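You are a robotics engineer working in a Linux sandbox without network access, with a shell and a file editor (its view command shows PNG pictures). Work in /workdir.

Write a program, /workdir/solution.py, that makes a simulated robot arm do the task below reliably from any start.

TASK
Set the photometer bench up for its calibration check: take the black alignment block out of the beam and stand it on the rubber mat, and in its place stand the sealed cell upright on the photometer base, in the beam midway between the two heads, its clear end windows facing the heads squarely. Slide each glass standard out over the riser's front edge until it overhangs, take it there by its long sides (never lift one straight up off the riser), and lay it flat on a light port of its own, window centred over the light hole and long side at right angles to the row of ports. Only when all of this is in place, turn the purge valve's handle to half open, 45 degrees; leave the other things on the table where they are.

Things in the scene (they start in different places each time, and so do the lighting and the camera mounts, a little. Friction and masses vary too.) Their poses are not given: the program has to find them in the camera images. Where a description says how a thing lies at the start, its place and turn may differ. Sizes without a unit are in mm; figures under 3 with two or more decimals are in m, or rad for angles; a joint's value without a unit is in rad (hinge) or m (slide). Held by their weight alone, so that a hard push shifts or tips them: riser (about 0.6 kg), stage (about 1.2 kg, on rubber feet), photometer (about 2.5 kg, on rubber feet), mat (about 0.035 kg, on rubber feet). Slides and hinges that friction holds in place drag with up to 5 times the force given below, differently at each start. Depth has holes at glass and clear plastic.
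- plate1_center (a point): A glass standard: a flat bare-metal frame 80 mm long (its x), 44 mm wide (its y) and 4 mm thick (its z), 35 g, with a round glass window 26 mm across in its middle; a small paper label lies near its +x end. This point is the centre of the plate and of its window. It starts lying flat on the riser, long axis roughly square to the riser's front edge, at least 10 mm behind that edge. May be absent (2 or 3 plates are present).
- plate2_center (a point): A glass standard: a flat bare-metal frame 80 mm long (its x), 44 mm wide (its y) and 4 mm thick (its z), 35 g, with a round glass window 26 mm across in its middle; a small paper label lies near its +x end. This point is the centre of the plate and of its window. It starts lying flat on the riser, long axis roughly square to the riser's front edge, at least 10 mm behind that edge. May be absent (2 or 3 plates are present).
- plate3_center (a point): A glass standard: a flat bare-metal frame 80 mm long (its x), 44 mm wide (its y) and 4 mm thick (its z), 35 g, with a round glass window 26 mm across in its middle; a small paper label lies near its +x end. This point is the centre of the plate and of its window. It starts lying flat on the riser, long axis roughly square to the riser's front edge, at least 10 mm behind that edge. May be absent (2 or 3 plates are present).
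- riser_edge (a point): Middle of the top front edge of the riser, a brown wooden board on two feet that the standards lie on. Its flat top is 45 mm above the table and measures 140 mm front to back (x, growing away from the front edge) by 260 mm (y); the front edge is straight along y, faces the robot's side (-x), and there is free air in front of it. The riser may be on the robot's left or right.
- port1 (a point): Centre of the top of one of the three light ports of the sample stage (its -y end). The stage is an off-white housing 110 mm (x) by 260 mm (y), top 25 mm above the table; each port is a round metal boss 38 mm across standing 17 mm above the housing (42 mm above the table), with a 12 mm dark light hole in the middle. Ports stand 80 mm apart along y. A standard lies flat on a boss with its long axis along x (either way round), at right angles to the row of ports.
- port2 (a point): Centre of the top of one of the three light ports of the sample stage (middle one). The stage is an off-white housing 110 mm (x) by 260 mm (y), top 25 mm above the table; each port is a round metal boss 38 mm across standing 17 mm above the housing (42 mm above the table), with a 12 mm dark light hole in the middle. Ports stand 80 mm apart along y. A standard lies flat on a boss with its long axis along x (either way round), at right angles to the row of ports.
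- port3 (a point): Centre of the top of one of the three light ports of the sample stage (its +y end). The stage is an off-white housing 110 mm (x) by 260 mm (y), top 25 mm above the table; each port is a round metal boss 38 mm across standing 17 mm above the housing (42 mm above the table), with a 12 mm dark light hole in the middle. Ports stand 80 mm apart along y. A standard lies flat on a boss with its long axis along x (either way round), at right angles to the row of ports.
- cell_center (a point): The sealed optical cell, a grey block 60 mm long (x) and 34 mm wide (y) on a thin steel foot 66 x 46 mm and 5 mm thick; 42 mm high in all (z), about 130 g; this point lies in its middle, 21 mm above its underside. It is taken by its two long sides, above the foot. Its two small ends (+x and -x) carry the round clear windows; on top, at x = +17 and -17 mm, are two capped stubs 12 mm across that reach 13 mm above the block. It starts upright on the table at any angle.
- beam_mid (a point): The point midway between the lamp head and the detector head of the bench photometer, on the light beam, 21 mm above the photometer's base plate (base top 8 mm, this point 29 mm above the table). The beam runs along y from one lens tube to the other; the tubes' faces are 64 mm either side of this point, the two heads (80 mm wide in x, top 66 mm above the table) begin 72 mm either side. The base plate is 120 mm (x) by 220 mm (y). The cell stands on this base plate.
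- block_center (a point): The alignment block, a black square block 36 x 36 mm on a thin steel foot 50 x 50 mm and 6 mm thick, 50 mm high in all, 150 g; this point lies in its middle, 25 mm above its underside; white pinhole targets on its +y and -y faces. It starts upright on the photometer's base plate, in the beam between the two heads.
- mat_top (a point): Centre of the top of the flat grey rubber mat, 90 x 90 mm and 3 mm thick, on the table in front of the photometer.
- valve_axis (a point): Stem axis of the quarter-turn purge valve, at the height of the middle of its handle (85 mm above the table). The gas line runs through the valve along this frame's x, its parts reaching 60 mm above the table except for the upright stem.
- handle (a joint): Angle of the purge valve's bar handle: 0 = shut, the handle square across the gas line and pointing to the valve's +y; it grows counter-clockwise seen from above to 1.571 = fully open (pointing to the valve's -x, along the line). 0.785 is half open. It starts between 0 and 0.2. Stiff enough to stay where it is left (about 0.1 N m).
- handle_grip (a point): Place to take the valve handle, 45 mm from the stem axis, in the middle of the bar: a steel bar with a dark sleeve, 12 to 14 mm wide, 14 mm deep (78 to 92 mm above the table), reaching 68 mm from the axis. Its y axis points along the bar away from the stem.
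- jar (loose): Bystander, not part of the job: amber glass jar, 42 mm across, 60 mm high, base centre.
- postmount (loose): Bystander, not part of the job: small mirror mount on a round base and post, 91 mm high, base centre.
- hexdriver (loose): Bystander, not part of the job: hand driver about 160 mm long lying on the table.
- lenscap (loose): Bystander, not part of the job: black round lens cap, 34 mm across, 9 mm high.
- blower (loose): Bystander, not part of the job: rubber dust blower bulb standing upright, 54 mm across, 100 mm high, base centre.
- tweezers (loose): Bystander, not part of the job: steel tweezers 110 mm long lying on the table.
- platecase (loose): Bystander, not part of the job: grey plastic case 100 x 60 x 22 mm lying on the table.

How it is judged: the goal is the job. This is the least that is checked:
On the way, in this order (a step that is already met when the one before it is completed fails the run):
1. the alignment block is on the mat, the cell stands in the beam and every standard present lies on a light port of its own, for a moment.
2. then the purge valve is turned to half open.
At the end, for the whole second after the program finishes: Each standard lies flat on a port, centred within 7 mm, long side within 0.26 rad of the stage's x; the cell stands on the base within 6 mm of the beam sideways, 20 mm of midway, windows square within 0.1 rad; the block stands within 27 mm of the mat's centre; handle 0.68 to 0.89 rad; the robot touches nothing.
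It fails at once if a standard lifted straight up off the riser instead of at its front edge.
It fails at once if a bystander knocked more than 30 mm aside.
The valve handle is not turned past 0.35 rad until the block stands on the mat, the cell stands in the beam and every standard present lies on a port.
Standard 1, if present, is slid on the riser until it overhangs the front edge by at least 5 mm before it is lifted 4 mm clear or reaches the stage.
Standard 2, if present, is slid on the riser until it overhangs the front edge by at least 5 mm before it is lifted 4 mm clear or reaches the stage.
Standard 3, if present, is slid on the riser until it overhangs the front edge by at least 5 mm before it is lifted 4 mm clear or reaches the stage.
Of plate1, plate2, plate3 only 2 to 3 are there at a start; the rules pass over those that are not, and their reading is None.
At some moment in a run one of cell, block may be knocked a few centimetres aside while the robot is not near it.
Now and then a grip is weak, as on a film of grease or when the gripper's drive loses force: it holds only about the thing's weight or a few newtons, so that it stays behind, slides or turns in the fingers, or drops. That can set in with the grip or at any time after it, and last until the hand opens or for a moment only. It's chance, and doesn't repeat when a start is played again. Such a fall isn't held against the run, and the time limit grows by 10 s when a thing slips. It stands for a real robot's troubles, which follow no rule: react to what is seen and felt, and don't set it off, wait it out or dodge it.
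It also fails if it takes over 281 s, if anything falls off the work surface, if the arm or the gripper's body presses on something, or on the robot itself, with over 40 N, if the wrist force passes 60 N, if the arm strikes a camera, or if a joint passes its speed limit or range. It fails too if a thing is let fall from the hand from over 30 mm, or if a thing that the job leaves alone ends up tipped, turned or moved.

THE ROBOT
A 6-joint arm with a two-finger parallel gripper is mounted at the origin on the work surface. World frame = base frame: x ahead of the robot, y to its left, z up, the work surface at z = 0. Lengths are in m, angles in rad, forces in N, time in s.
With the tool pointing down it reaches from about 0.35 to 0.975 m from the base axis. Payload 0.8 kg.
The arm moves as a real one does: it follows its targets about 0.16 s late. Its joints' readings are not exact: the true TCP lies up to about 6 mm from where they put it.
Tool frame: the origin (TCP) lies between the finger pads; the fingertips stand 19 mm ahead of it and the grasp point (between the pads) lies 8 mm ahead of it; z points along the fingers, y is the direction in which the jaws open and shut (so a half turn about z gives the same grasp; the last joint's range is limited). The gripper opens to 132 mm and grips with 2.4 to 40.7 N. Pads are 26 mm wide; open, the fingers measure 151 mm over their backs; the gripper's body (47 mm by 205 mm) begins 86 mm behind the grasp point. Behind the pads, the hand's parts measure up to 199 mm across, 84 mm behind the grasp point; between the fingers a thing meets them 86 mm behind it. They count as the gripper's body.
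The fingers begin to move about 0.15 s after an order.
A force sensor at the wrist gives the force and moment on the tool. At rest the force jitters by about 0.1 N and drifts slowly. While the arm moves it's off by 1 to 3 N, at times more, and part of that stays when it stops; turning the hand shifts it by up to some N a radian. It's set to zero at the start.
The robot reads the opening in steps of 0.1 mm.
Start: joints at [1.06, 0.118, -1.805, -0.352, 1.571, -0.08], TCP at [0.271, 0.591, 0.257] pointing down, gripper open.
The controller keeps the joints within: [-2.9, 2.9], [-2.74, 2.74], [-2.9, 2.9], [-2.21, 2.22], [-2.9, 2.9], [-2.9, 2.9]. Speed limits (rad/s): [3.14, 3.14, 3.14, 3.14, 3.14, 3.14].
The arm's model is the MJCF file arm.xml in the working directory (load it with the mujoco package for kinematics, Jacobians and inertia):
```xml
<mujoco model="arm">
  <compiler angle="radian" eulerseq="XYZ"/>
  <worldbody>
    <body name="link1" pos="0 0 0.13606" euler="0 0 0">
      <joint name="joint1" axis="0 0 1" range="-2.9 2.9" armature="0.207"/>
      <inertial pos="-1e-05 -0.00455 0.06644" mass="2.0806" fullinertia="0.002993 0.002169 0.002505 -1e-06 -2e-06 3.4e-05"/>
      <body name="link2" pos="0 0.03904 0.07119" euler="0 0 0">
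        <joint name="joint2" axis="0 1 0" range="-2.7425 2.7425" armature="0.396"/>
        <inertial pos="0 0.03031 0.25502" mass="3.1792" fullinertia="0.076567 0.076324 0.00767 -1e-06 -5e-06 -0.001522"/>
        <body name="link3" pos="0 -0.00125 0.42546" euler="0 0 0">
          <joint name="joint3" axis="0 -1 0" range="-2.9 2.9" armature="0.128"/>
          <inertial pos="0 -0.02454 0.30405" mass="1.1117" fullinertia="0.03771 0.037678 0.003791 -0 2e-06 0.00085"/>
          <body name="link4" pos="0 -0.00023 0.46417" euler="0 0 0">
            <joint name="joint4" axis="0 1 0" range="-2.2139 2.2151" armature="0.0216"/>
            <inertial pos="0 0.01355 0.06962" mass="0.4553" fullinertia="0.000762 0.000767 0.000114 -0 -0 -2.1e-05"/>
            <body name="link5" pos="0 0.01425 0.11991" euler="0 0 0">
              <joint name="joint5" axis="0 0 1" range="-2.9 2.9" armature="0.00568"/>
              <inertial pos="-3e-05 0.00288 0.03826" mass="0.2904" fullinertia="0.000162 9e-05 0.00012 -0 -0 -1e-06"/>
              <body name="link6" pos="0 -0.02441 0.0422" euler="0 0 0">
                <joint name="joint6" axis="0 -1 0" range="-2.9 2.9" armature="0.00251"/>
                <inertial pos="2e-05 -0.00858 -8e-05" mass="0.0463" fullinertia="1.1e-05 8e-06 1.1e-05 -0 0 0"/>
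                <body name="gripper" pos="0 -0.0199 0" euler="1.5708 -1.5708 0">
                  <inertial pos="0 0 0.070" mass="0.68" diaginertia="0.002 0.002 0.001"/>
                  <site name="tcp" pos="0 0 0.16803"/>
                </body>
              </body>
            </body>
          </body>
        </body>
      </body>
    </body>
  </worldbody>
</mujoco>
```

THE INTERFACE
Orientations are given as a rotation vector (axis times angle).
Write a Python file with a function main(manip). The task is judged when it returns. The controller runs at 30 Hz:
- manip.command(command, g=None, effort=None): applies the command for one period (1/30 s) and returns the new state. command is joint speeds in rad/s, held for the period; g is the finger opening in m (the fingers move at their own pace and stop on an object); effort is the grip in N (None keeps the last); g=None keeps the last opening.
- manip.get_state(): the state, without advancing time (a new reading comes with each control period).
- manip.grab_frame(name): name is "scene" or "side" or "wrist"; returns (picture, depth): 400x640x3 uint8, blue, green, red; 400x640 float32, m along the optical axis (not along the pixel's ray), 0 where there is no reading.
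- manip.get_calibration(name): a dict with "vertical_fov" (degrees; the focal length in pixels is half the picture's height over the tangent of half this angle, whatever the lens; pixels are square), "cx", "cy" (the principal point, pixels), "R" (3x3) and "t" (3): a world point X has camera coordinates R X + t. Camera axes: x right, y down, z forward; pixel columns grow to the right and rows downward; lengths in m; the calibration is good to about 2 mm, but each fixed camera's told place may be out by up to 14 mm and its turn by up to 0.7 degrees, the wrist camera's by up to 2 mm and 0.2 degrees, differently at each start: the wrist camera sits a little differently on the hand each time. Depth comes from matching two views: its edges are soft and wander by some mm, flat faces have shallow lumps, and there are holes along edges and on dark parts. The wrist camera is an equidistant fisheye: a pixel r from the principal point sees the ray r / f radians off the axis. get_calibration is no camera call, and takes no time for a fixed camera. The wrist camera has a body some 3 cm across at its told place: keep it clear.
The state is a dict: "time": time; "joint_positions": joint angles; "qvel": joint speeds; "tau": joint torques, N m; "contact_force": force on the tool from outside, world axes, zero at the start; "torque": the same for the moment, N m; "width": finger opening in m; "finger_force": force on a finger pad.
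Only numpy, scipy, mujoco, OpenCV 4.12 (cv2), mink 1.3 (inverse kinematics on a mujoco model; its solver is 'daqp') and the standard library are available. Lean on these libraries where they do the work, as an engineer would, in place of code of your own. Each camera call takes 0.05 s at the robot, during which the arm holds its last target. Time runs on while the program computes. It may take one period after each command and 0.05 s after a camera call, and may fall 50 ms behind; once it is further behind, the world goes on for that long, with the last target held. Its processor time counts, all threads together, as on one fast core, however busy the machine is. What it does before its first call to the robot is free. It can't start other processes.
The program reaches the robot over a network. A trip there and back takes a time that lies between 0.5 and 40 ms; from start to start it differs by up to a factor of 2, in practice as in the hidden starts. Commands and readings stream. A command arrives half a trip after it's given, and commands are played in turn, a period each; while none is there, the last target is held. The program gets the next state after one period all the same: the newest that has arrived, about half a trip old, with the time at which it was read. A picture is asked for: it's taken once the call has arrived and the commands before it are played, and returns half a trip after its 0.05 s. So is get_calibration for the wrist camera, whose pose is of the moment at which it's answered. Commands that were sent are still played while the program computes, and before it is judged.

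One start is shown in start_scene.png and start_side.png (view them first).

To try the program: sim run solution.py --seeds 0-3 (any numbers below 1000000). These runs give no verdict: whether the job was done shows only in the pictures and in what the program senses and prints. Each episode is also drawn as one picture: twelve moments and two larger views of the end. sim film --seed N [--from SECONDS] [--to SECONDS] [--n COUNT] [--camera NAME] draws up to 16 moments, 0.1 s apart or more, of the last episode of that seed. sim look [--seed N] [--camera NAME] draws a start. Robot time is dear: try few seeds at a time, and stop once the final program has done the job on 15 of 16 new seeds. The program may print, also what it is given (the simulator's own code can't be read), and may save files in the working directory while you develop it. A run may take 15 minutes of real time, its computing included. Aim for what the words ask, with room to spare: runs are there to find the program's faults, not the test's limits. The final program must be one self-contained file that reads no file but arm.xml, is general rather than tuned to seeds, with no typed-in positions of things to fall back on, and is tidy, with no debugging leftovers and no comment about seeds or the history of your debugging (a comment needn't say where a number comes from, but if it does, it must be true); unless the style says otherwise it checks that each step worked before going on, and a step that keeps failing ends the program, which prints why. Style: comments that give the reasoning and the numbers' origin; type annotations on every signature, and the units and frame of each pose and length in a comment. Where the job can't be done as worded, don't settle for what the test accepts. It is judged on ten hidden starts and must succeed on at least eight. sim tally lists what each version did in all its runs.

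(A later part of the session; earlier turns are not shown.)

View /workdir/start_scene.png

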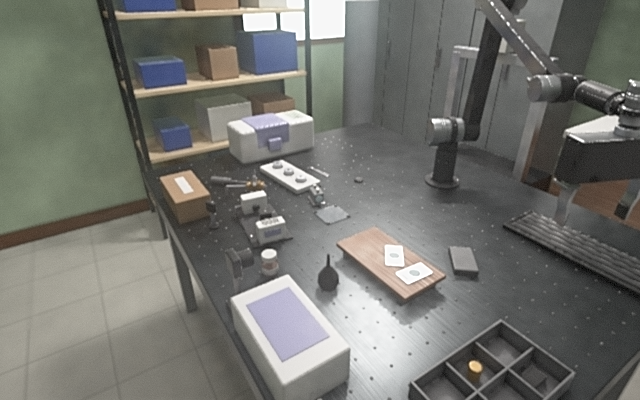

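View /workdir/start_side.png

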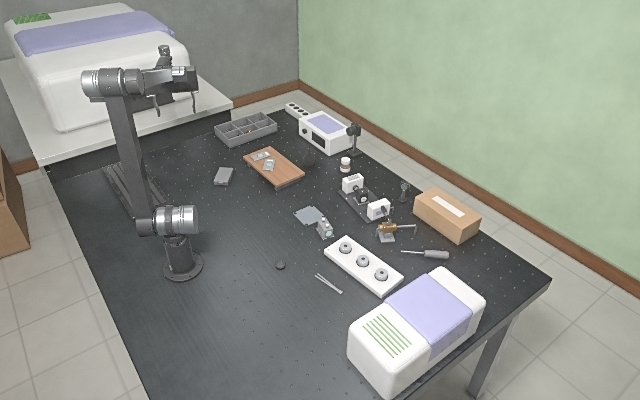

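```bash
cd /workdir/dev; python3 - <<'E'
from ed import ed
s=open('p3.py').read()
i=s.index("        corners = np.array([[x, y, 0.0]"); j=s.index("    def carry_plate")
s=s[:i]+'''        self.draw_out(plate)

    def draw_out(self, plate: Array) -> None:
        """If the gripped standard has slid under the riser or the stage, draw it clear."""
        half = np.array([*PLATE_SIZE, 0.0]) / 2
        corners = apply(plate, half * [[1, 1, 0], [1, -1, 0], [-1, 1, 0], [-1, -1, 0]])
        for roof, size in ((self.riser, RISER_SIZE), (self.stage, STAGE_SIZE)):
            inside = -box(*size)(*apply(inv(roof), corners)[:, :2].T)  # m
            under = (inside > -0.005) & (corners[:, 2] < 0.012)
            if under.any():
                out = plate[:2, 3] - corners[under, :2].mean(axis=0)  # back the way it went in
                out *= 1.5 * (inside[under].max() + 0.008) / max(np.linalg.norm(out), 0.01)
                self.arm.move(pose(*out, 0.0005) @ self.arm.target, speed=0.03)

'''+s[j:]
open('p3.py','w').write(s)
ed('p1.py',"PORT_TOP = ","STAGE_SIZE = (0.110, 0.260)\nPORT_TOP = ")
E
sh build.sh; cd ..; awk 'length>100{print FILENAME": "FNR": "length}' solution.py; sed -n '290,1200p' solution.py | head -c 29000
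```

```bash
cd /workdir; sed -n '/    # ---- Block and cell/,$p' solution.py
```

```text
solution.py: 596: 101
solution.py: 883: 102
solution.py: 999: 101
solution.py: 1003: 101
solution.py: 1061: 101
solution.py: 1096: 101
solution.py: 1223: 102
solution.py: 1235: 105
solution.py: 1268: 103
solution.py: 1274: 102
solution.py: 1280: 101
    seen = evidence(views, face, guess, [face.radius + 3 * RIM] * 2, pitch)
    # Blurred, so that a face that looks a little too small or large is still centred.
    blurred = cv2.GaussianBlur(seen, (0, 0), 2.0)
    x, y, weight = template(face, 1.5 * pitch, 0.0)
    outline = abs(face.shape(x, y)) < RIM

    def score(move: Array, image: Array, where: Array, gain: Array) -> float:
        """move: x, y (m) and the arc (m) that the turn makes at the face's radius."""
        c, s = np.cos(move[2] / face.radius), np.sin(move[2] / face.radius)
        px, py = x[where], y[where]
        at = np.array([c * px - s * py + move[0], s * px + c * py + move[1]]) / pitch
        return float(gain[where] @ ndimage.map_coordinates(image, at + len(image) // 2, order=1))

    # Equal weight on both sides of the outline, fading with distance, keeps the fit unbiased.
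    edge = -face.shape(x, y) * np.exp(-(face.shape(x, y) / 0.004) ** 2)
    move = optimize.minimize(
        lambda m: -score(m, blurred, outline, edge), np.zeros(3), method="Nelder-Mead",
        options={"initial_simplex": np.vstack([np.zeros(3), 0.002 * np.eye(3)]),
                 "xatol": 5e-5, "fatol": np.inf}).x
    return (guess @ pose(move[0], move[1], 0, move[2] / face.radius),
            score(move, seen, weight != 0, weight))


def locate(views: Sequence[View], face: Face, plane: Array, span: Sequence[float],
           swing: float = np.pi) -> tuple[Array, float]:
    """Search for a face (see search) and refine the find."""
    return refine(views, face, search(views, face, plane, span, swing)[0])


def not_wood(colour: Array) -> Array:
    """True where BGR pixels are not brown."""
    blue, red = colour[..., 0].astype(float), colour[..., 2].astype(float)
    return red - blue < 0.17 * red


def not_white(colour: Array) -> Array:
    """True where BGR pixels are darker than the jar's lid, which is about as high as the block."""
    return colour.max(axis=-1) < 185


# Sizes that the description leaves out (heads' length, hub, pipe) were measured in wrist pictures.
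RISER = Face(box(*RISER_SIZE), 0.148, (-0.008, 0.010))
PORTS = Face(union(*[disc(0.038, y) for y in PORT_OFFSETS]), 0.1, (-0.008, 0.008))
HEADS = Face(union(box(0.08, 0.036, 0, 0.09), box(0.08, 0.036, 0, -0.09)), 0.116, (-0.007, 0.007))
MAT = Face(box(0.090, 0.090), 0.064, (-0.0015, 0.003), np.pi / 2, covered=True)
HANDLE = Face(union(disc(0.022), box(0.012, 0.068, 0, 0.034)), 0.069, (-0.02, 0.01), 2 * np.pi)
PIPE = Face(box(0.070, 0.007), 0.036, (-0.010, 0.007))
PIPE_MIDDLE = pose(0.066, 0.0, 0.050)  # top of the gas line; valve frame, but height over the table
PLATE = Face(box(*PLATE_SIZE), 0.046, (-0.002, 0.003), covered=True)
PLATE_ON_WOOD = Face(box(*PLATE_SIZE), 0.046, (-0.008, 0.008), colour=not_wood)
# These two bands take in every footing from the table to the photometer's base.
BLOCK = Face(box(0.036, 0.036), 0.026, (-0.009, 0.009), np.pi / 2, not_white)
CELL = Face(box(0.060, 0.034), 0.035, (-0.009, 0.016))
MATCH = 0.6  # least score of a find: true ones scored 0.65 to 0.95, half overlaps about 0.35


def fit_plate(view: View, near: Array, span: float) -> Array | None:
    """Pose of a standard's upper face at any tilt, if its centre is within span (m) of near.

    near is a world point (m) on that face.
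    """
    points = view.points[view.solid]
    points = points[np.linalg.norm(points - near, axis=1) < 0.02].astype(float)
    if len(points) < 100:
        return None
    try:
        centre, normal = fit_plane(points, 0.0012)
        plate, _ = locate([view], PLATE, pose(*centre) @ tilt_to(normal), (span, span))
        # The whole face gives a truer tilt than the first small patch.
        local = apply(inv(plate), view.points[view.solid]).astype(float)
        on_face = (PLATE.shape(local[:, 0], local[:, 1]) < -0.003) & (abs(local[:, 2]) < 0.004)
        centre, normal = fit_plane(local[on_face], 0.0012)
    except Setback:
        return None
    plate, score = refine([view], PLATE, plate @ pose(*centre) @ tilt_to(normal) @ pose(*-centre)
                          @ pose(z=centre[2]))
    return plate if score > MATCH else None


def windows(view: View) -> list[Array]:
    """World points (m) of patches with the size and blue-green colour of a standard's window."""
    blue, green, red = cv2.blur(view.picture, (5, 5)).astype(int).transpose(2, 0, 1)
    # Windows showed green at 165 or more, some 14 levels above red and level with blue.
    tinted = view.valid & (green > 130) & (green - red > 6) & (blue - red > 3) & (green - blue > -3)
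    labels, _ = ndimage.label(ndimage.binary_opening(tinted, np.ones((3, 3))))
    found = []
    for number, area in enumerate(ndimage.find_objects(labels), 1):
        points = view.points[area][labels[area] == number]
        size = np.ptp(points, axis=0).max()
        centre = np.median(points, axis=0).astype(float)
        if len(points) > 30 and 0.012 < size < 0.05 and -0.005 < centre[2] < 0.1:
            found.append(centre)
    return found


BODY = box(0.047, 0.205)  # the gripper's body, tip frame
BODY_BEHIND = 0.087       # m: it begins 95 mm behind the fingertips, less a margin


class Relief:
    """Height map of the table and all that stands on it, for keeping clear of things."""

    PITCH = 0.004                    # m
    CORNER = np.array([0.0, -0.9])   # m, world x, y of cell 0, 0
    SHAPE = (275, 450)               # cells; covers more than the arm can reach

    def __init__(self) -> None:
        self.height = np.zeros(self.SHAPE, np.float32)  # m
        self.pinned = np.zeros(self.SHAPE, np.float32)  # m, least heights, whatever is seen
        self.seen = np.zeros(self.SHAPE, bool)
        self.xy = np.dstack(np.indices(self.SHAPE) + 0.5) * self.PITCH + self.CORNER  # m, world

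    def cells(self, points: Array) -> tuple[Array, Array]:
        """Map indices under world points (m)."""
        index = ((points[..., :2] - self.CORNER) / self.PITCH).astype(int)
        return tuple(np.clip(index[..., k], 0, self.SHAPE[k] - 1) for k in (0, 1))

    def distance(self, frame: Array) -> Array:
        """Each cell's horizontal distance (m) from a pose."""
        return np.linalg.norm(self.xy - frame[:2, 3], axis=-1)

    def add(self, view: View) -> None:
        """Take in a view. Further off, where tops may be hidden, it fills in or raises only."""
        points = view.points[view.solid]
        points = points[(points[:, 2] > -0.01) & (points[:, 2] < 0.2)]
        top = np.full(self.SHAPE, -1, np.float32)
        np.maximum.at(top, self.cells(points), points[:, 2])
        shown, distance = top > -1, self.distance(view.camera)
        fresh = shown & ((distance < 0.2) | ~self.seen | (top > self.height + 0.05))
        self.height = np.maximum(np.where(fresh, top, self.height), self.pinned)
        self.seen |= shown

    def under(self, frame: Array, shape: Shape) -> Array:
        """The cells under a thing of this pose and outline, its blurred edge included."""
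        local = apply(inv(pose(*frame[:2, 3], 0, yaw_of(frame))), np.dstack([self.xy, self.height]))
        return shape(local[..., 0], local[..., 1]) < 0.005

    def pin(self, frame: Array, shape: Shape) -> None:
        """Keep a top face in the map that is too thin, or too far aloft, to show in every view."""
        self.pinned[self.under(frame, shape)] = frame[2, 3]
        self.height = np.maximum(self.height, self.pinned)

    def without(self, frame: Array, shape: Shape) -> Array:
        """Heights (m) with a thing of this pose and outline left out."""
        return np.where(self.under(frame, shape), 0, self.height)

    def clearance(self, hand: Array, opening: float, height: Array | None = None) -> float:
        """Least sideways gap (m; < 0 = overlap) round the hand as it comes down to a pose.

        height (m) replaces the map's own.
        """
        height = self.height if height is None else height
        near = (self.distance(hand) < 0.17) & (height > 0.004)
        x, y, z = apply(inv(hand), np.c_[self.xy[near], height[near]]).T
        finger, shank = FINGER_THICKNESS, 0.015  # m; the shank was measured in wrist pictures
        parts = [  # outline at x, |y| and the z (m, tip frame) that a thing must pass to matter
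            (box(2 * PAD_HALF_WIDTH, finger, 0, (opening + finger) / 2), -0.003),
            (box(2 * PAD_HALF_WIDTH, shank, 0, (opening + shank) / 2), -0.030),
            (BODY, -BODY_BEHIND),
            (box(0.04, 0.07, 0.069), -0.140)]     # camera
        return min(float(shape(x, abs(y))[z < top].min(initial=0.05)) for shape, top in parts)

    def route(self, start: Array, goal: Array, radius: float,
              height: Array) -> tuple[Array | None, float]:
        """Lowest way between two poses for a load of this radius (m) over the heights (m).

        Returns a world point x, y (m) to pass through, or None if the straight way is best, and
        the greatest height (m) under the load.
        """
        size = 2 * int(np.ceil(radius / self.PITCH)) + 1
        kernel = cv2.getStructuringElement(cv2.MORPH_ELLIPSE, (size, size))
        swept = cv2.dilate(height.astype(np.float32), kernel)
        a, b = start[:2, 3], goal[:2, 3]
        grid = self.xy[::4, ::4].reshape(-1, 2)
        vias = np.vstack([(a + b) / 2, grid[np.linalg.norm(grid - (a + b) / 2, axis=1) < 0.3]])
        u = np.linspace(0, 1, 50)[:, None, None]
        ways = np.concatenate([a + u * (vias - a), vias + u * (b - vias)])  # m, [step, via, xy]
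        under = swept[self.cells(ways)]
        length = np.linalg.norm(vias - a, axis=1) + np.linalg.norm(vias - b, axis=1)
        # A cm of peak height weighs as much as a 15 cm detour; passing over things costs too.
        cost = length + 15 * under.max(axis=0) + 10 * under.mean(axis=0)
        reach = np.linalg.norm(ways, axis=-1)
        closest = min(REACH[0] + 0.03, np.linalg.norm(a), np.linalg.norm(b)) - 1e-6
        cost += 10 * ((reach.min(axis=0) < closest) | (reach.max(axis=0) > REACH[1] - 0.1))
        cost[0] -= 0.06  # a corner means a stop
        best = int(cost.argmin())
        return (vias[best] if best else None), float(under[:, best].max())

    def free_spot(self, near: Array) -> Array:
        """Pose on bare table with room round it, facing away from the robot, close to a pose."""
        bare = ndimage.binary_closing(self.seen) & (cv2.medianBlur(self.height, 3) < 0.0028)
        room = ndimage.distance_transform_edt(bare) * self.PITCH
        reach = np.linalg.norm(self.xy, axis=-1)
        merit = np.minimum(room, 0.085) - 0.04 * self.distance(near)
        merit[(reach < REACH[0] + 0.06) | (reach > REACH[1] - 0.2)] = -1
        x, y = self.xy[np.unravel_index(merit.argmax(), self.SHAPE)]
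        return pose(x, y, 0, np.arctan2(y, x))


# ========================================== Arm ===========================================

class Arm:
    """Straight, force-guarded moves of the tip frame, the gripper, and the wrist camera."""

    def __init__(self, manip: Any) -> None:
        self.manip = manip
        beside = Path(globals().get("__file__", "")).with_name("arm.xml")
        model = mujoco.MjModel.from_xml_path(str(beside) if beside.exists() else "arm.xml")
        self.config = mink.Configuration(model)
        self.task = mink.FrameTask("tcp", "site", position_cost=1.0, orientation_cost=0.3)
        self.height_error = 0.0          # m, fingertip height as read minus the true one
        self.camera_shift = np.zeros(3)  # m, tip frame
        self.opening, self.effort = FULL_OPENING, 20.0  # as ordered
        self.held_width: float | None = None            # m, while something is gripped
        self.free_opening = FULL_OPENING                # m, with which the fingers last came down
        # The controller adds the speeds up from the start joints. The readings are no stand-in
        # for that sum: in the start pose the arm quivers some 13 mm below its target.
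        self.joint_target = np.array(START_JOINTS)
        self.state = manip.get_state()

    def tip(self, joints: Array) -> Array:
        """Hand pose for joint angles (rad)."""
        self.config.update(joints)
        tcp = self.config.get_transform_frame_to_world("tcp", "site").as_matrix()
        return pose(z=-self.height_error) @ tcp @ pose(z=TIP_AHEAD)

    @property
    def hand(self) -> Array:
        """Hand pose as read."""
        return self.tip(self.state["joint_positions"])

    @property
    def target(self) -> Array:
        """Hand pose as ordered."""
        return self.tip(self.joint_target)

    def wait(self, seconds: float) -> None:
        """Hold still."""
        for _ in range(round(seconds / PERIOD)):
            self.state = self.manip.command(np.zeros(6), self.opening, self.effort)

    def settle(self) -> None:
        """Hold still until the hand is at rest; it rings and creeps for a while after a move."""
        self.wait(0.1)
        trail = []
        for _ in range(45):
            self.wait(PERIOD)
            trail.append(self.hand[:3, 3])
            if len(trail) >= 7 and np.ptp(trail[-7:], axis=0).max() < 0.0003:
                break

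    def step(self, hand: Array) -> None:
        """Head for a nearby hand pose for one period."""
        tcp = pose(z=self.height_error) @ hand @ pose(z=-TIP_AHEAD)
        self.task.set_target(mink.SE3.from_matrix(tcp))
        self.config.update(self.joint_target)
        for _ in range(2):
            change = mink.solve_ik(self.config, [self.task], 1.0, "daqp", damping=1e-6)
            self.config.integrate_inplace(change, 1.0)
        speed = (self.config.q - self.joint_target) / PERIOD
        speed /= max(1.0, abs(speed).max() / JOINT_SPEED)
        self.joint_target = self.joint_target + speed * PERIOD
        self.state = self.manip.command(speed, self.opening, self.effort)

    def follow(self, path: Callable[[float], Array], seconds: float,
               limit: float = BUMP_FORCE) -> None:
        """Run along path(0..1) -> hand pose with least jerk.

        Gives up if the force changes by more than limit (N) or the fingers lose what they hold.
        """
        calm = self.state["contact_force"].copy()
        count = max(8, int(np.ceil(seconds / PERIOD)))
        for u in np.linspace(0, 1, count + 1)[1:]:
            self.step(path(u ** 3 * (10 - 15 * u + 6 * u * u)))
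            if np.linalg.norm(self.state["contact_force"] - calm) > limit:
                self.give_way()
                raise Setback("the hand bumped into something")
            self.check_hold()
        if np.linalg.norm(self.target[:3, 3] - path(1.0)[:3, 3]) > 0.005:
            raise Setback("the arm cannot reach where it was sent")

    def move(self, goal: Array, speed: float = 0.25, spin: float = 0.8,
             limit: float = BUMP_FORCE) -> None:
        """Go straight to a hand pose at mean speed (m/s) and spin (rad/s)."""
        start = self.target
        # Heading, pitch and roll blend one by one, so the wrist never turns the long way round.
        ends = [np.r_[end[:3, 3], Rotation.from_matrix((end @ DOWN)[:3, :3]).as_euler("ZYX")]
                for end in (start, goal)]
        change = ends[1] - ends[0]

        def path(u: float) -> Array:
            now = ends[0] + u * change
            return pose(*now[:4]) @ turn("y", now[4]) @ turn("x", now[5]) @ DOWN

        length, angle = np.linalg.norm(change[:3]), abs(change[3:]).max()
        if length > 2e-4 or angle > 2e-3:
            # The last term keeps the peak acceleration, 5.8 length / time^2, under 0.65 m/s^2.
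            self.follow(path, max(length / speed, angle / spin, 3 * np.sqrt(length)), limit)

    def travel(self, goal: Array) -> None:
        """Rise, then cross to a hand pose that is itself at travel height or higher."""
        if self.target[2, 3] < goal[2, 3] - 0.002:
            self.move(at_height(self.target, goal[2, 3]))
        self.move(goal)

    def give_way(self) -> None:
        """Take back the part of the target that the arm has not reached, which ends any pressing."""
        hand = self.hand
        for _ in range(3):
            self.step(hand)
        self.wait(0.2)

    def touch_down(self, lowest: float, force: float = TOUCH_FORCE) -> float | None:
        """Sink until force (N) is felt or the fingertips are at height lowest (m).

        Returns their height (m) at the touch, if there was one, and eases off by 0.5 mm.
        """
        self.settle()
        goal, readings = self.target, []
        for _ in range(4):
            self.wait(PERIOD)
            readings.append(self.state["contact_force"][2])
        calm = np.mean(readings)
        while self.hand[2, 3] > lowest and goal[2, 3] > lowest - 0.003:
            goal = pose(z=-TOUCH_SPEED * PERIOD) @ goal
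            self.step(goal)
            if self.state["contact_force"][2] - calm > force:
                height = float(self.hand[2, 3])
                self.step(at_height(goal, height + 0.0005))
                self.settle()
                return height
            self.check_hold()
        return None

    def set_fingers(self, opening: float, effort: float) -> float:
        """Move the fingers to opening (m) with effort (N); returns the width (m) they stop at."""
        self.opening, self.effort, self.held_width = opening, effort, None
        self.wait(0.3)  # they start 0.15 s late
        for _ in range(30):
            before = self.state["width"]
            self.wait(0.1)
            if abs(self.state["width"] - before) < 0.0003:
                break
        return self.state["width"]

    def grip(self, width: float, effort: float) -> None:
        """Close with effort (N) on a thing that should be width (m) wide."""
        found = self.set_fingers(0.0, effort)
        if abs(found - width) > 0.004:
            raise Setback(f"gripped {found * 1000:.0f} mm instead of {width * 1000:.0f} mm")
        self.held_width = found

    def check_hold(self) -> None:
        """Stop if the fingers have closed past the thing they held."""
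        if self.held_width is not None and self.state["width"] < self.held_width - 0.005:
            self.held_width = None
            self.opening = self.state["width"]
            self.wait(0.3)
            raise Setback("it slipped out of the fingers")

    def come_down(self, goal: Array, opening: float) -> None:
        """Travel to above a hand pose and sink straight to it, fingers at opening (m)."""
        self.opening = self.free_opening = opening
        self.travel(at_height(goal, TRAVEL_HEIGHT))
        self.set_fingers(opening, 20.0)
        self.move(goal, CAREFUL_SPEED)

    def release(self) -> None:
        """Open as far as is known to be free and rise straight to travel height."""
        self.set_fingers(self.free_opening, 20.0)
        clear = at_height(self.target, max(TRAVEL_HEIGHT, self.target[2, 3]))
        self.move(clear, CAREFUL_SPEED, limit=30.0)

    def look(self) -> View:
        """Come to rest and take a wrist picture."""
        self.settle()
        picture, depth = self.manip.grab_frame("wrist")
        lens = self.manip.get_calibration("wrist")
        self.wait(PERIOD)
        hand = pose(z=self.height_error) @ self.hand  # uncorrected, as the camera's told pose is
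        return View(picture, depth, lens, hand, self.state["width"], self.camera_shift)

    def calibrate_camera(self, views: Sequence[View]) -> None:
        """Correct the camera's told place sideways, from where it sees the open pads."""
        x, y, z = np.vstack([view.in_hand[view.has_depth & ~view.valid] for view in views]).T
        half = self.state["width"] / 2
        tips = (z > -0.026) & (z < -0.010) & (abs(x) < 0.03)
        faces = tips & (abs(x) < 0.008) & (abs(abs(y) - half) < 0.006)  # the gripping faces
        if min((faces & (y > 0)).sum(), (faces & (y < 0)).sum()) < 100:
            raise Setback("the finger pads are not to be seen")
        across = (np.median(y[faces & (y > 0)]) + np.median(y[faces & (y < 0)])) / 2
        # The fingers' narrow sides that face the camera lie half a pad's width from the middle.
        sides = tips & (x > 0.008) & (abs(abs(y - across) - half - 0.0045) < 0.0025)
        along = np.median(x[sides]) - PAD_HALF_WIDTH
        self.camera_shift = self.camera_shift - [along, across, 0.0]


# ========================================== Job ===========================================

@dataclass
class Piece:
    """The block or the cell: a thing that is moved upright."""
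    name: str
    face: Face
    foot: Shape
    foot_radius: float  # m
    height: float       # m, from its underside to its top face
    width: float        # m, between the sides that are gripped
    place: Array        # pose of its underside's centre, as last seen


class Bench:
    """The job, step by step."""

    TRIES = 5

    def __init__(self, manip: Any) -> None:
        self.arm = Arm(manip)
        self.relief = Relief()
        self.block = Piece("block", BLOCK, box(0.050, 0.050), 0.036, 0.050, 0.036, pose())
        self.cell = Piece("cell", CELL, box(0.066, 0.046), 0.041, 0.042, 0.034, pose())
        # Poses of the top faces' centres (beam: on the base plate; valve: on the table).
        self.riser = self.stage = self.beam = self.mat = self.valve = self.handle = pose()
        self.cell_aim = 0.0               # m, across the beam: where to send the cell
        self.standards = 0                # how many there are
        self.aims: dict[float, Array] = {}  # port's offset (m): pose to lay a standard in
        self.filled: list[float] = []     # offsets (m) of the ports that have theirs
        self.stray: Array | None = None   # pose near which one was last known, off the riser

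    def run(self) -> None:
        """Do the whole job."""
        self.persist("survey the bench", self.survey)
        self.persist("touch the table", self.touch_table)
        self.persist("stand the block on the mat", self.stand_block)
        self.persist("stand the cell in the beam", self.stand_cell)
        self.persist("measure the stage", self.choose_ports)
        while len(self.filled) < self.standards:
            self.persist("lay a standard on its port", self.fill_port)
        self.check_pieces()
        self.persist("turn the valve to half open", self.turn_valve)
        self.check_pieces()

    def persist(self, what: str, step: Callable[[], Any]) -> Any:
        """Try a step until it works and return its result."""
        for _ in range(self.TRIES):
            try:
                return step()
            except Setback as setback:
                reason = str(setback)
                self.report(f"could not {what}: {reason}")
                self.arm.release()
        raise Failure(f"could not {what} in {self.TRIES} tries: {reason}")

    def report(self, news: str) -> None:
        """Print with the time."""
        print(f"{self.arm.state['time']:6.1f} s  {news}")

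    def check_pieces(self) -> None:
        """Either piece may be knocked at any time: go round until neither needs moving."""
        for _ in range(self.TRIES):
            moved = [self.persist("keep the block on the mat", self.stand_block),
                     self.persist("keep the cell in the beam", self.stand_cell)]
            if not any(moved):
                return
        raise Failure("the block and the cell do not stay in place")

    # ---- Looking ----

    def look_at(self, spot: Array, heading: float | None = None) -> View:
        """Close view from right above a pose, the hand at heading (rad; default: outwards)."""
        heading = bearing(spot) if heading is None else heading
        # The camera sits 69 mm to the hand's +x side.
        hand = pose(*spot[:2, 3], TRAVEL_HEIGHT, heading) @ pose(-0.06) @ DOWN
        hand[:2, 3] *= max(1.0, REACH[0] / np.linalg.norm(hand[:2, 3]))
        while self.relief.clearance(hand, FULL_OPENING) < 0.015 and hand[2, 3] < 0.22:
            hand = pose(z=0.02) @ hand
        self.arm.opening = FULL_OPENING  # out of the picture's middle
        self.arm.travel(hand)
        view = self.arm.look()
        self.relief.add(view)
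        return view

    def sweep(self) -> list[View]:
        """Overlapping views of all the table in front of the robot, from the nearer end on."""
        self.arm.opening = FULL_OPENING
        side = 1.0 if bearing(self.arm.target) > 0 else -1.0
        views = []
        for heading in side * np.linspace(0.7, -0.7, 5):  # rad
            self.arm.travel(pose(yaw=heading) @ pose(0.52, 0.0, 0.25) @ DOWN)
            views.append(self.arm.look())
            self.relief.add(views[-1])
        return views

    @staticmethod
    def find_anywhere(views: list[View], face: Face, height: float, name: str,
                      swing: float = np.pi, others: Iterable[Array] = ()) -> Array:
        """Rough pose of a face at a height (m), anywhere that a sweep shows (see search)."""
        found, _ = search(views, face, pose(0.57, 0.0, height), (0.24, 0.52), swing, others)
        found, score = refine(views, face, found)
        if score < MATCH:
            raise Setback(f"the {name} is not to be seen")
        return found

    @staticmethod
    def measure(view: View, face: Face, guess: Array, name: str, span: float = 0.02) -> Array:
        """Exact pose of a face that lies within span (m) and 0.3 rad of a guess."""
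        found, score = locate([view], face, guess, (span, span), 0.3)
        if score < MATCH:
            raise Setback(f"the {name} is not where it was")
        return found

    def survey(self) -> None:
        """Find everything roughly."""
        views = self.sweep()
        self.arm.calibrate_camera(views)
        # The riser's front faces the robot, and stage and photometer stand likewise (rad).
        swing = 0.6
        self.riser = self.find_anywhere(views, RISER, RISER_TOP, "riser", swing)
        self.stage = self.find_anywhere(views, PORTS, PORT_TOP, "stage", swing)
        heads = self.find_anywhere(views, HEADS, HEAD_TOP, "photometer", swing)
        self.beam = at_height(heads, BASE_TOP)
        self.mat = self.find_anywhere(views, MAT, MAT_TOP, "mat")
        self.handle = self.find_anywhere(views, HANDLE, HANDLE_TOP, "valve")
        self.valve = at_height(self.handle, 0.0) @ pose(yaw=-0.1)  # it starts 0 to 0.2 rad open
        self.relief.pin(self.handle, HANDLE.shape)
        self.block.place = self.beam
        lookalikes = [self.seat(offset) for offset in PORT_OFFSETS] + [self.valve]
        self.cell.place = self.find_anywhere(views, CELL, self.cell.height, "cell",
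                                             others=lookalikes)
        self.standards = len(self.plates_on_riser(views))
        if self.standards < 2:
            raise Setback("fewer than two standards are to be seen on the riser")
        self.report(f"found everything, with {self.standards} standards")

    def touch_table(self) -> None:
        """Learn the error in the fingertips' height, which may be 6 mm."""
        spot = self.relief.free_spot(self.mat)
        self.arm.come_down(at_height(spot, 0.008) @ DOWN, 0.02)
        height = self.arm.touch_down(-0.009)
        if height is None:
            raise Setback("no table where it should be")
        self.arm.height_error += height
        self.arm.move(at_height(self.arm.target, TRAVEL_HEIGHT), limit=30.0)

    # ---- Block and cell ----

    def find_piece(self, piece: Piece) -> View:
        """Update a piece's place; returns the close view that shows it."""
        level = piece.height + BASE_TOP / 2  # m, midway between its possible top heights
        for _ in range(3):
            view = self.look_at(piece.place, 0.0)
            top, score = locate([view], piece.face, pose(*piece.place[:2, 3], level), (0.1, 0.1))
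            if score < MATCH + 0.1:  # one piece can pass for the other at a bare match
                top = self.find_anywhere(self.sweep(), piece.face, level, f"upright {piece.name}")
            elif apart(top, piece.place) < 0.035:
                x, y = np.mgrid[-0.008:0.008:9j, -0.012:0.012:9j]  # m, between the cell's stubs
                rise, _, valid = view.project(top, x, y)
                if valid.any():
                    top, _ = refine([view], piece.face, top @ pose(z=np.median(rise[valid])))
                    piece.place = top @ pose(z=-piece.height)
                    return view
            piece.place = top @ pose(z=-piece.height)
        raise Setback(f"no clear view of the {piece.name}")

    def stand_block(self) -> bool:
        """See to it that the block stands on the mat; True if it had to be moved."""
        def measure_mat(view: View) -> bool:
            """A knock may drag the mat along. Up to half of it is hidden under the block."""
            mat, score = locate([view], MAT, self.mat, (0.08, 0.08))
            if score > MATCH - 0.15:
                self.mat = mat
            return score > MATCH - 0.15

        def in_place(view: View)
```

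```text
    # ---- Block and cell ----

    def find_piece(self, piece: Piece) -> View:
        """Update a piece's place; returns the close view that shows it."""
        level = piece.height + BASE_TOP / 2  # m, midway between its possible top heights
        for _ in range(3):
            view = self.look_at(piece.place, 0.0)
            top, score = locate([view], piece.face, pose(*piece.place[:2, 3], level), (0.1, 0.1))
            if score < MATCH + 0.1:  # one piece can pass for the other at a bare match
                top = self.find_anywhere(self.sweep(), piece.face, level, f"upright {piece.name}")
            elif apart(top, piece.place) < 0.035:
                x, y = np.mgrid[-0.008:0.008:9j, -0.012:0.012:9j]  # m, between the cell's stubs
                rise, _, valid = view.project(top, x, y)
                if valid.any():
                    top, _ = refine([view], piece.face, top @ pose(z=np.median(rise[valid])))
                    piece.place = top @ pose(z=-piece.height)
                    return view
            piece.place = top @ pose(z=-piece.height)
        raise Setback(f"no clear view of the {piece.name}")

    def stand_block(self) -> bool:
        """See to it that the block stands on the mat; True if it had to be moved."""
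        def measure_mat(view: View) -> bool:
            """A knock may drag the mat along. Up to half of it is hidden under the block."""
            mat, score = locate([view], MAT, self.mat, (0.08, 0.08))
            if score > MATCH - 0.15:
                self.mat = mat
            return score > MATCH - 0.15

        def in_place(view: View) -> bool:
            return (measure_mat(view) and abs(self.block.place[2, 3] - MAT_TOP) < 0.003
                    and apart(self.block.place, self.mat) < 0.015)  # all its foot on the mat

        if apart(self.block.place, self.mat) < 0.06 and in_place(self.find_piece(self.block)):
            return False
        view = self.look_at(self.mat, 0.0)
        if not measure_mat(view):
            self.mat = self.find_anywhere(self.sweep(), MAT, MAT_TOP, "mat")
        if apart(self.cell.place, self.beam) > 0.05:
            top, score = locate([view], CELL, at_height(self.mat, self.cell.height), (0.08, 0.08))
            if score > MATCH + 0.1 and apart(top, self.mat) < 0.08:  # knocked into the block's way
                self.cell.place = top
                self.find_piece(self.cell)
                self.carry_piece(self.cell, self.relief.free_spot(self.cell.place))
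                raise Setback("the cell stood in the way")
        self.find_piece(self.block)
        self.carry_piece(self.block, self.mat)
        if not in_place(self.find_piece(self.block)):
            raise Setback("it is not on the mat's middle")
        self.report(f"block on the mat, {apart(self.block.place, self.mat) * 1000:.1f} mm off centre")
        return True

    def stand_cell(self) -> bool:
        """See to it that the cell stands in the beam; True if it had to be moved."""
        def measure_beam(view: View) -> None:
            heads = self.measure(view, HEADS, at_height(self.beam, HEAD_TOP), "photometer")
            self.beam = at_height(heads, BASE_TOP)

        def error(view: View) -> Array:
            """The cell's x, y, z (m) and turn (rad) from its goal, in the beam's frame."""
            if apart(self.cell.place, self.beam) < 0.04:
                measure_beam(view)
            local = inv(self.beam) @ self.cell.place
            return np.r_[local[:3, 3], wrap(yaw_of(local) - np.pi / 2, np.pi)]

        allowed = np.array([0.003, 0.008, 0.003, 0.05])  # about half of what is checked
        if apart(self.cell.place, self.beam) > 0.04:
            measure_beam(self.look_at(self.beam, 0.0))
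        if (abs(error(self.find_piece(self.cell))) < allowed).all():
            return False
        self.carry_piece(self.cell, self.beam @ pose(self.cell_aim, yaw=np.pi / 2))
        left = error(self.find_piece(self.cell))
        if abs(left[0]) < 0.007:  # no more than the arm's own error, which would recur
            self.cell_aim -= left[0]
        news = f"{left[0] * 1000:.1f} mm across, {left[1] * 1000:.1f} mm along, {left[3]:.3f} rad"
        if not (abs(left) < allowed).all():
            raise Setback(f"it is off by {news}")
        self.report(f"cell in the beam, off by {news}")
        return True

    def carry_piece(self, piece: Piece, goal: Array) -> None:
        """Move a piece from its place to a goal (pose of its underside), or an equivalent turn.

        It is carried just above what it passes, so that it lands on its foot if it slips. It is
        held by its top 18 mm only, less than that gap, so it then leaves the fingers, which is
        felt at once, and is not dragged along.
        """
        arm, bite, gap, opening = self.arm, 0.018, 0.020, piece.width + 0.018  # m
        others = self.relief.without(piece.place, piece.foot)

        def grasps(place: Array) -> list[tuple[float, Array]]:
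            """Hand poses for a place within the wrist's range, each with a cost for crowding."""
            turns = np.arange(0, 2 * np.pi - 0.1, piece.face.period)
            hands = [place @ pose(z=piece.height - bite, yaw=angle) @ DOWN for angle in turns]
            return [(max(0.0, 0.012 - self.relief.clearance(hand, opening, others)) * 500, hand)
                    for hand in hands if abs(wrap(yaw_of(hand) - bearing(hand))) < WRIST_SWIVEL]

        def cost(pair: tuple[tuple[float, Array], tuple[float, Array]]) -> float:
            (tight_a, a), (tight_b, b) = pair
            return tight_a + tight_b + abs(yaw_of(a) - yaw_of(b)) + 0.3 * abs(yaw_of(a))

        (_, start), (_, end) = min(itertools.product(grasps(piece.place), grasps(goal)), key=cost)
        via, peak = self.relief.route(start, end, piece.foot_radius + 0.005, others)
        height = max(peak, piece.place[2, 3], goal[2, 3]) + gap + piece.height - bite

        arm.come_down(start, opening)
        arm.grip(piece.width, 25.0)
        try:
            arm.move(at_height(start, height), speed=0.03)
            self.cross(via, at_height(end, height), speed=0.12)
            arm.move(pose(z=0.005) @ end, speed=0.025)
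            if arm.touch_down(end[2, 3] - 0.007, LANDING_FORCE) is None:
                raise Setback("its foot was not felt to land")
        except Setback:
            if arm.held_width is not None:
                arm.touch_down(piece.height - bite - 0.005)
            raise
        finally:
            piece.place = at_height(arm.hand @ DOWN, goal[2, 3])
        arm.release()

    def cross(self, via: Array | None, end: Array, speed: float) -> None:
        """Go to a hand pose at speed (m/s), through the world point via (x, y; m) if given."""
        if via is not None:
            heading = (yaw_of(self.arm.target) + yaw_of(end)) / 2
            self.arm.move(pose(*via, end[2, 3], heading) @ DOWN, speed)
        self.arm.move(end, speed)

    # ---- Standards (a standard's pose is that of its upper face's centre) ----

    OVERHANG = 0.030        # m: room for the pads, with the centre of mass 10 mm on the riser
    PLATE_OPENING = 0.058   # m, 7 mm to spare on either side
    PINCH_SPARE = 0.009     # m, in all: tighter, to fit between neighbours on the riser
    EDGE_GRIP = 0.0265      # m, from the centre to where the pads then take it
    PLATE_BITE = 0.009      # m, fingertips below the upper face; 12 mm clear of the stage's housing

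    def seat(self, offset: float) -> Array:
        """Pose of a standard lying on the port at offset (m) along the stage."""
        return self.stage @ pose(0.0, offset, PLATE_THICKNESS)

    def tall(self) -> Array:
        """Heights (m) of only those things that could meet the gripper's body."""
        return np.where(self.relief.height > 0.08, self.relief.height, 0)

    def lean(self, seat: Array, held: Array) -> tuple[float, Array]:
        """Least roll (rad) that keeps the gripper's body off tall neighbours, and the hand's pose.

        held is the standard's pose in the tip frame.
        """
        for roll in sorted(np.arange(-6, 7) * 0.06, key=abs):
            # Rolled, the standard meets the boss at its rim, 19 mm out.
            hand = seat @ pose(z=0.019 * abs(np.tan(roll))) @ turn("x", roll) @ inv(held)
            if self.relief.clearance(hand, self.PLATE_OPENING, self.tall()) > 0.008:
                return roll, hand
        return np.inf, hand

    def choose_ports(self) -> None:
        """Measure the stage and pick a port for each standard."""
        heading = yaw_of(self.stage)
        self.stage = self.measure(self.look_at(self.stage, heading), PORTS, self.stage, "stage")
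        held = DOWN @ pose(self.EDGE_GRIP, 0.0, self.PLATE_BITE)
        easiest = sorted(PORT_OFFSETS, key=lambda offset: (
            abs(self.lean(self.seat(offset), held)[0]), apart(self.seat(offset), self.riser)))
        # Farthest first, so that none is carried over another.
        chosen = sorted(easiest[:self.standards], key=lambda o: -apart(self.seat(o), self.riser))
        # The arm's errors differ by some 2 mm from port to port; seen from right above, they cancel.
        for offset in chosen:
            stage = self.stage
            if offset:
                stage = self.measure(self.look_at(self.seat(offset), heading), PORTS, stage, "stage")
            self.aims[offset] = stage @ inv(self.stage) @ self.seat(offset)

    def plates_on_riser(self, views: list[View]) -> list[Array]:
        """Poses of the standards that lie on the riser, told from it by their colour."""
        plane, plates = self.riser @ pose(z=PLATE_THICKNESS), []
        for _ in PORT_OFFSETS:
            span = np.array(RISER_SIZE) / 2
            guess, score = search(views, PLATE_ON_WOOD, plane, span, others=plates)
            if score < MATCH:
                break
            plates.append(facing(refine(views, PLATE_ON_WOOD, guess)[0], yaw_of(self.riser)))
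        return plates

    def look_at_riser(self, offset: float = 0.0) -> list[Array]:
        """Measure the riser from offset (m) along its edge; returns the standards on it."""
        view = self.look_at(self.riser @ pose(-0.005, offset), yaw_of(self.riser))
        self.riser = self.measure(view, RISER, self.riser, "riser")
        return self.plates_on_riser([view])

    def fill_port(self) -> None:
        """Get one more standard onto a port: a dropped or ill-placed one, else the riser's next."""
        stray = None if self.stray is None else self.find_stray([self.look_at(self.stray)])
        if stray is None:
            plates = self.look_at_riser()
            if len(plates) + len(self.filled) < self.standards:
                stray = self.find_stray([self.look_at(self.riser @ pose(-0.12), 0.0)])
                stray = self.find_stray(self.sweep()) if stray is None else stray
                if stray is None:
                    raise Setback("a standard has gone missing")
        empty = [offset for offset in self.aims if offset not in self.filled]
        if stray is None:
            self.stray = None
            self.take_at_edge(plates)
        else:
            self.take_stray(stray)
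            empty.sort(key=lambda offset: apart(self.seat(offset), stray) > 0.04)
        try:
            self.lay_on_port(self.aims[empty[0]])
        except Setback:
            if self.arm.held_width is not None:
                self.put_down()
            raise
        finally:
            self.stray = self.arm.hand @ pose(self.EDGE_GRIP)
        self.arm.release()
        self.check_ports(empty[0])

    def edge_grasp(self, plate: Array) -> Array | None:
        """Hand pose on a standard's overhang, or None if there is too little of that."""
        local = inv(self.riser) @ plate
        skew = yaw_of(local)
        # The fingers' inner corners pass 3.5 mm in front of the riser.
        x = (-RISER_SIZE[0] / 2 - 0.0035 - PAD_HALF_WIDTH
             - abs(np.sin(skew)) * (self.PLATE_OPENING / 2 + FINGER_THICKNESS))
        if abs(skew) > 0.2 or local[0, 3] - x > 0.032:  # the pads need 20 mm of its sides
            return None
        hand = plate @ pose((x - local[0, 3]) / np.cos(skew), 0.0, -self.PLATE_BITE) @ DOWN
        return hand if self.relief.clearance(hand, self.PLATE_OPENING, self.tall()) > 0.003 else None

    def take_at_edge(self, plates: list[Array]) -> None:
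        """Slide one of the riser's standards out, see that it overhangs, and grip it there."""
        for slides in itertools.count():
            grasps = [hand for hand in map(self.edge_grasp, plates) if hand is not None]
            if grasps:
                break
            if slides == 2 or not plates:
                raise Setback("it does not slide out")
            self.slide(plates)
            plates = self.look_at_riser((inv(self.riser) @ self.arm.target)[1, 3])
        self.arm.come_down(grasps[0], self.PLATE_OPENING)
        self.stray = grasps[0]
        self.arm.grip(PLATE_SIZE[1], 20.0)

    def plan_slide(self, plates: list[Array]) -> tuple[list[Array], float]:
        """The slide that keeps clearest of the other standards and of tall neighbours.

        Returns the hand's poses at the start, where the standard is squared up, and at the end,
        and the width (m) that it pinches. Inside, x + iy (m) are points in the riser's frame.
        """
        def outline(length: float, width: float) -> Array:
            x, y = np.mgrid[-0.5:0.5:7j, -0.5:0.5:7j].reshape(2, -1)
            return x * length + 1j * y * width

        def intrusion(points: Array, shape: Shape, places: Array, margin: float) -> float:
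            """How far (m) points come within margin (m) of a shape at rows of x, y, turn."""
            x, y, yaw = np.reshape(places, (-1, 3)).T
            local = (points.reshape(-1, 1) - x - 1j * y) * np.exp(-1j * yaw)
            return margin - shape(local.real, local.imag).min(initial=margin)

        places = np.array([[*p[:2, 3], yaw_of(p)] for p in inv(self.riser) @ np.array(plates)])
        high = self.relief.height > RISER_TOP + PLATE_THICKNESS - self.PLATE_BITE + BODY_BEHIND
        high &= ~ndimage.binary_erosion(high) & (self.relief.distance(self.riser) < 0.3)
        tall = apply(inv(self.riser), np.c_[self.relief.xy[high], np.zeros(high.sum())]) @ [1, 1j, 0]
        end_x = (PLATE_SIZE[0] - RISER_SIZE[0]) / 2 - self.OVERHANG
        side = (RISER_SIZE[1] - PLATE_SIZE[1]) / 2
        outwards = bearing(self.riser) - yaw_of(self.riser)

        # A pinch is a place along the standard (m) and a turn of the hand (rad). Pinching the ends
        # turns the gripper's long body out of the way of a tall thing beside the riser.
        pinches = [(along, 0.0) for along in np.arange(-2, 3) * 0.012]
        pinches += [(0.0, np.pi / 2), (0.0, -np.pi / 2)]
        options = []
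        for k, flip, (along, twist), share, shift in itertools.product(
                range(len(places)), (0, 1), pinches, (1.0, 0.5, 0.0), np.arange(-7, 8) * 0.012):
            x, y, yaw = places[k]
            yaw -= flip * np.copysign(np.pi, yaw)
            in_range = max(abs(yaw + twist - outwards), abs(twist - outwards)) < WRIST_SWIVEL
            over_wood = x + along * np.cos(yaw) > -RISER_SIZE[0] / 2
            if in_range and over_wood and abs(y + shift) < max(side, abs(y) + 1e-6):
                way = np.array([[x, y, yaw], [x + share * (end_x - x), y + shift, 0.0],
                                [end_x, y + shift, 0.0]])
                # Among clear slides: short, with little turning, and held near the middle.
                effort = abs(shift) + abs(along) + 0.02 * (abs(yaw) + abs(twist)) - 0.01 * share
                options.append((0.03 * effort, k, way, along, twist))

        least, u = np.inf, np.linspace(0, 1, 8)[:, None]
        for effort, k, way, along, twist in sorted(options, key=lambda option: option[0]):
            if effort > least:
                break
            width, others = PLATE_SIZE[0 if twist else 1], np.delete(places, k, axis=0)
            fingers = outline(2 * PAD_HALF_WIDTH, width + self.PINCH_SPARE + 2 * FINGER_THICKNESS)
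            fingers = fingers * np.exp(1j * twist) + along
            x, y, yaw = np.vstack([a + u * (b - a) for a, b in zip(way, way[1:])]).T
            swept = np.outer(np.r_[fingers, outline(*PLATE_SIZE)], np.exp(1j * yaw)) + x + 1j * y
            hands = np.c_[x + along * np.cos(yaw), y + along * np.sin(yaw), yaw + twist]
            hands = np.vstack([hands, [end_x - self.EDGE_GRIP, y[-1], 0.0]])
            cost = (effort + intrusion(swept, PLATE.shape, others, 0.007)
                    + 3 * intrusion(swept[:len(fingers), 0], PLATE.shape, others, 0.005)
                    + 10 * intrusion(tall, BODY, hands, 0.014))
            if cost < least:
                least, grip = cost, pose(along, yaw=twist) @ DOWN
                best = [self.riser @ pose(a, b, 0.0, c) @ grip for a, b, c in way], width
        return best

    def slide(self, plates: list[Array]) -> None:
        """Slide a standard to its overhang, guided lightly between the fingertips."""
        hands, width = self.plan_slide(plates)
        arm = self.arm
        # A standard is only 4 mm thick, so the riser's top is found by touch.
        arm.come_down(pose(z=0.007) @ hands[0], width + self.PINCH_SPARE)
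        wood = arm.touch_down(RISER_TOP - 0.004)
        if wood is None:
            raise Setback("the riser's top was not felt")
        if wood > RISER_TOP + 0.7 * PLATE_THICKNESS:
            raise Setback("a finger came down on a standard")
        # The joints stick on so small a move, so the tips lift clear before they return to skim.
        for rise in (0.003, 0.0007):
            arm.move(at_height(hands[0], wood + rise), limit=30.0)
        arm.settle()
        arm.grip(width, 5.0)  # light, so the pads slip before they press on the riser
        for hand in hands[1:]:
            arm.move(at_height(hand, wood + 0.0005), speed=0.05, spin=0.6)
        arm.settle()
        arm.release()

    def find_stray(self, views: list[View]) -> Array | None:
        """Pose of a standard that lies neither on the riser nor on a filled port."""
        # The cell's end windows have the same colour.
        ruled_out = [self.seat(offset) for offset in self.filled]
        ruled_out += [self.cell.place @ pose(end) for end in (-0.03, 0.03)]
        for view in views:
            # Glare can bleach a window, but one that lies flat on the table shows by its shape.
            below = pose(*view.camera[:2, 3], PLATE_THICKNESS)
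            flat, score = search([view], PLATE, below, (0.12, 0.15))
            spots = [pose(*window) for window in windows(view)] + [flat] * (score > MATCH)
            for spot in sorted(spots, key=lambda spot: apart(spot, self.stage)):
                x, y, z = (inv(self.riser) @ spot)[:3, 3]
                on_riser = RISER.shape(x, y) < 0 and z > -0.003
                if on_riser or any(apart(spot, other) < 0.012 for other in ruled_out):
                    continue
                close = apart(view.camera, spot) < 0.05 and view.hand[2, 3] < 0.2
                plate = fit_plate(view if close else self.look_at(spot), spot[:3, 3], 0.012)
                if plate is not None:
                    return plate
                ruled_out.append(spot)
        return None

    def take_stray(self, plate: Array) -> None:
        """Grip a dropped or ill-placed standard by its long sides, from straight above."""
        self.stray = plate
        others = self.relief.without(plate, PLATE.shape)
        drop = abs(plate[2, 1]) * PLATE_SIZE[1] / 2  # m, of its lower side, if it leans
        options = []
        for end, along in itertools.product((0.0, np.pi), np.arange(-3, 4) * 0.009):
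            spot = plate @ pose(along, yaw=end)
            across = np.arctan2(spot[1, 1], spot[0, 1])
            hand = pose(*spot[:2, 3], spot[2, 3] - drop, across - np.pi / 2) @ DOWN
            swivel = abs(wrap(yaw_of(hand) - bearing(hand)))
            if swivel < WRIST_SWIVEL:
                room = self.relief.clearance(pose(z=-0.003) @ hand, self.PLATE_OPENING, others)
                options.append((min(room, 0.006) - 0.1 * abs(along) - 0.001 * swivel, hand))
        _, hand = max(options, key=lambda option: option[0])
        # The pads' corners are the first to meet what a sloping standard rests on.
        self.arm.come_down(pose(z=0.003 + PAD_HALF_WIDTH * abs(plate[2, 0])) @ hand,
                           self.PLATE_OPENING)
        self.arm.touch_down(hand[2, 3] - self.PLATE_BITE)
        self.arm.grip(PLATE_SIZE[1] * np.hypot(*plate[:2, 1]), 20.0)
        self.draw_out(plate)

    def draw_out(self, plate: Array) -> None:
        """If the gripped standard has slid under the riser or the stage, draw it clear."""
        half = np.array([*PLATE_SIZE, 0.0]) / 2
        corners = apply(plate, half * [[1, 1, 0], [1, -1, 0], [-1, 1, 0], [-1, -1, 0]])
        for roof, size in ((self.riser, RISER_SIZE), (self.stage, STAGE_SIZE)):
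            inside = -box(*size)(*apply(inv(roof), corners)[:, :2].T)  # m
            under = (inside > -0.005) & (corners[:, 2] < 0.012)
            if under.any():
                out = plate[:2, 3] - corners[under, :2].mean(axis=0)  # back the way it went in
                out *= 1.5 * (inside[under].max() + 0.008) / max(np.linalg.norm(out), 0.01)
                self.arm.move(pose(*out, 0.0005) @ self.arm.target, speed=0.03)

    def carry_plate(self, goal: Array) -> None:
        """Bring the gripped standard over a pose, going round things so it would fall clear.

        At travel height it passes over the ports even if it swings down in the fingers.
        """
        arm = self.arm
        arm.move(at_height(arm.target, min(arm.target[2, 3] + 0.02, TRAVEL_HEIGHT)), speed=0.03)
        arm.move(at_height(arm.target, TRAVEL_HEIGHT))
        via, _ = self.relief.route(arm.target @ pose(self.EDGE_GRIP), goal, 0.055, self.relief.height)
        above = at_height(goal @ pose(-self.EDGE_GRIP) @ DOWN, TRAVEL_HEIGHT)
        self.cross(None if via is None else via - [self.EDGE_GRIP, 0.0], above, speed=0.2)

    def lay_on_port(self, seat: Array) -> None:
        """Carry the gripped standard to its pose on a port and lower it until it touches."""
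        arm = self.arm
        self.carry_plate(seat)
        # Standard and port are measured by the same camera, so its mounting error drops out.
        view = arm.look()
        x, y, z = view.in_hand.transpose(2, 0, 1)
        between = view.solid & (np.hypot(x - 0.005, y) < 0.018) & (abs(z) < 0.03)
        plate = fit_plate(view, np.median(view.points[between], axis=0), 0.04) if between.any() else None
        if plate is None or plate[2, 2] < np.cos(0.35):
            raise Setback("it has turned in the fingers")
        held = inv(view.hand @ DOWN) @ facing(plate, yaw_of(seat))
        # The jaws centre and square it better than the camera can tell.
        held = DOWN @ pose(held[0, 3], 0.0, held[2, 3]) @ tilt_to(held[:3, 2])
        roll, hand = self.lean(seat, held)
        if np.isinf(roll):
            raise Failure("there is no room for the gripper over a port that is needed")
        arm.move(at_height(hand, TRAVEL_HEIGHT))
        arm.move(pose(z=0.006) @ hand, CAREFUL_SPEED)
        arm.touch_down(hand[2, 3] - 0.006, LANDING_FORCE)

    def put_down(self) -> None:
        """Lay a standard that hangs from the fingers flat on bare table."""
        arm = self.arm
        spot = self.relief.free_spot(arm.hand)
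        self.carry_plate(spot @ pose(0.045))
        arm.move(at_height(arm.target, 0.085))
        # Held loosely and drawn backwards on the way down, it swings flat as its end lands.
        arm.effort = 3.0
        arm.move(at_height(spot, 0.004) @ pose(-0.04) @ DOWN, speed=0.035)

    def check_ports(self, offset: float) -> None:
        """See that a standard now lies well on the port at offset (m), and the others still do."""
        view = self.look_at(self.stage, yaw_of(self.stage))
        ports, self.filled, self.stray = self.filled + [offset], [], None
        for port in ports:
            seat = self.seat(port)
            plate = fit_plate(view, seat[:3, 3], 0.02)
            if plate is not None:
                miss, skew = apart(plate, seat), wrap(yaw_of(plate) - yaw_of(seat), np.pi)
            # Limits: m and rad, well inside what is checked.
            if plate is not None and miss < 0.0045 and abs(skew) < 0.12 and plate[2, 2] > np.cos(0.08):
                self.filled.append(port)
            else:
                self.stray = seat
        if self.stray is not None:
            raise Setback("one does not lie flat and centred")
        self.report(f"standard {len(ports)} on its port, off by {miss * 1000:.1f} mm, {skew:.3f} rad")

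    # ---- Valve ----

    def read_valve(self) -> float:
        """Measure handle and gas line; returns the handle's angle (rad)."""
        view = self.look_at(self.valve @ pose(0.01), yaw_of(facing(self.valve, bearing(self.valve))))
        self.handle, score = locate([view], HANDLE, self.handle, (0.015, 0.015))
        if score < MATCH:
            raise Setback("the handle is not to be seen")
        pipe = self.measure(view, PIPE, self.valve @ PIPE_MIDDLE, "gas line", 0.016)
        x, y = pipe[:2, 3] - self.handle[:2, 3]
        self.valve = pose(*self.handle[:2, 3], 0.0, np.arctan2(y, x))
        self.relief.pin(self.handle, HANDLE.shape)
        return wrap(yaw_of(self.handle) - yaw_of(self.valve))

    def turn_valve(self) -> None:
        """Grip the handle and swing it about the stem to half open."""
        allowed = 0.04  # rad, under half of what is checked
        angle = self.read_valve()
        if abs(angle - HALF_OPEN) > allowed:
            swing = HALF_OPEN - angle
            # The tips end 3 mm below the bar and 15 mm over the gas line.
            grip = pose(0.0, HANDLE_GRIP, -0.017, np.pi / 2)
            halfway = self.handle @ pose(yaw=swing / 2)
            grip = inv(halfway) @ facing(halfway @ grip, bearing(halfway)) @ DOWN
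            self.arm.come_down(self.handle @ grip, 0.036)
            self.arm.grip(0.013, 25.0)
            # The handle drags with up to 0.5 N m, which is 11 N at the grip.
            self.arm.follow(lambda u: self.handle @ pose(yaw=u * swing) @ grip,
                            1.0 + 2.0 * abs(swing), limit=32.0)
            self.arm.settle()
            # The arm yields a little to the drag; make that up.
            x, y = (inv(self.handle) @ self.arm.hand)[:2, 3]
            short = swing - np.arctan2(-x, y)
            self.arm.follow(lambda u: self.handle @ pose(yaw=swing + u * short) @ grip,
                            0.5, limit=20.0)
            self.arm.settle()
            self.arm.release()
            angle = self.read_valve()
        if abs(angle - HALF_OPEN) > allowed:
            raise Setback(f"it stands at {angle:.2f} rad")
        self.report(f"valve at {angle:.3f} rad")


def main(manip: Any) -> None:
    """Do the job, or print why it cannot be done."""
    bench = Bench(manip)
    try:
        bench.run()
        bench.report("done")
    except (Failure, Setback) as failure:
        bench.report(f"stopped: {failure}")
```

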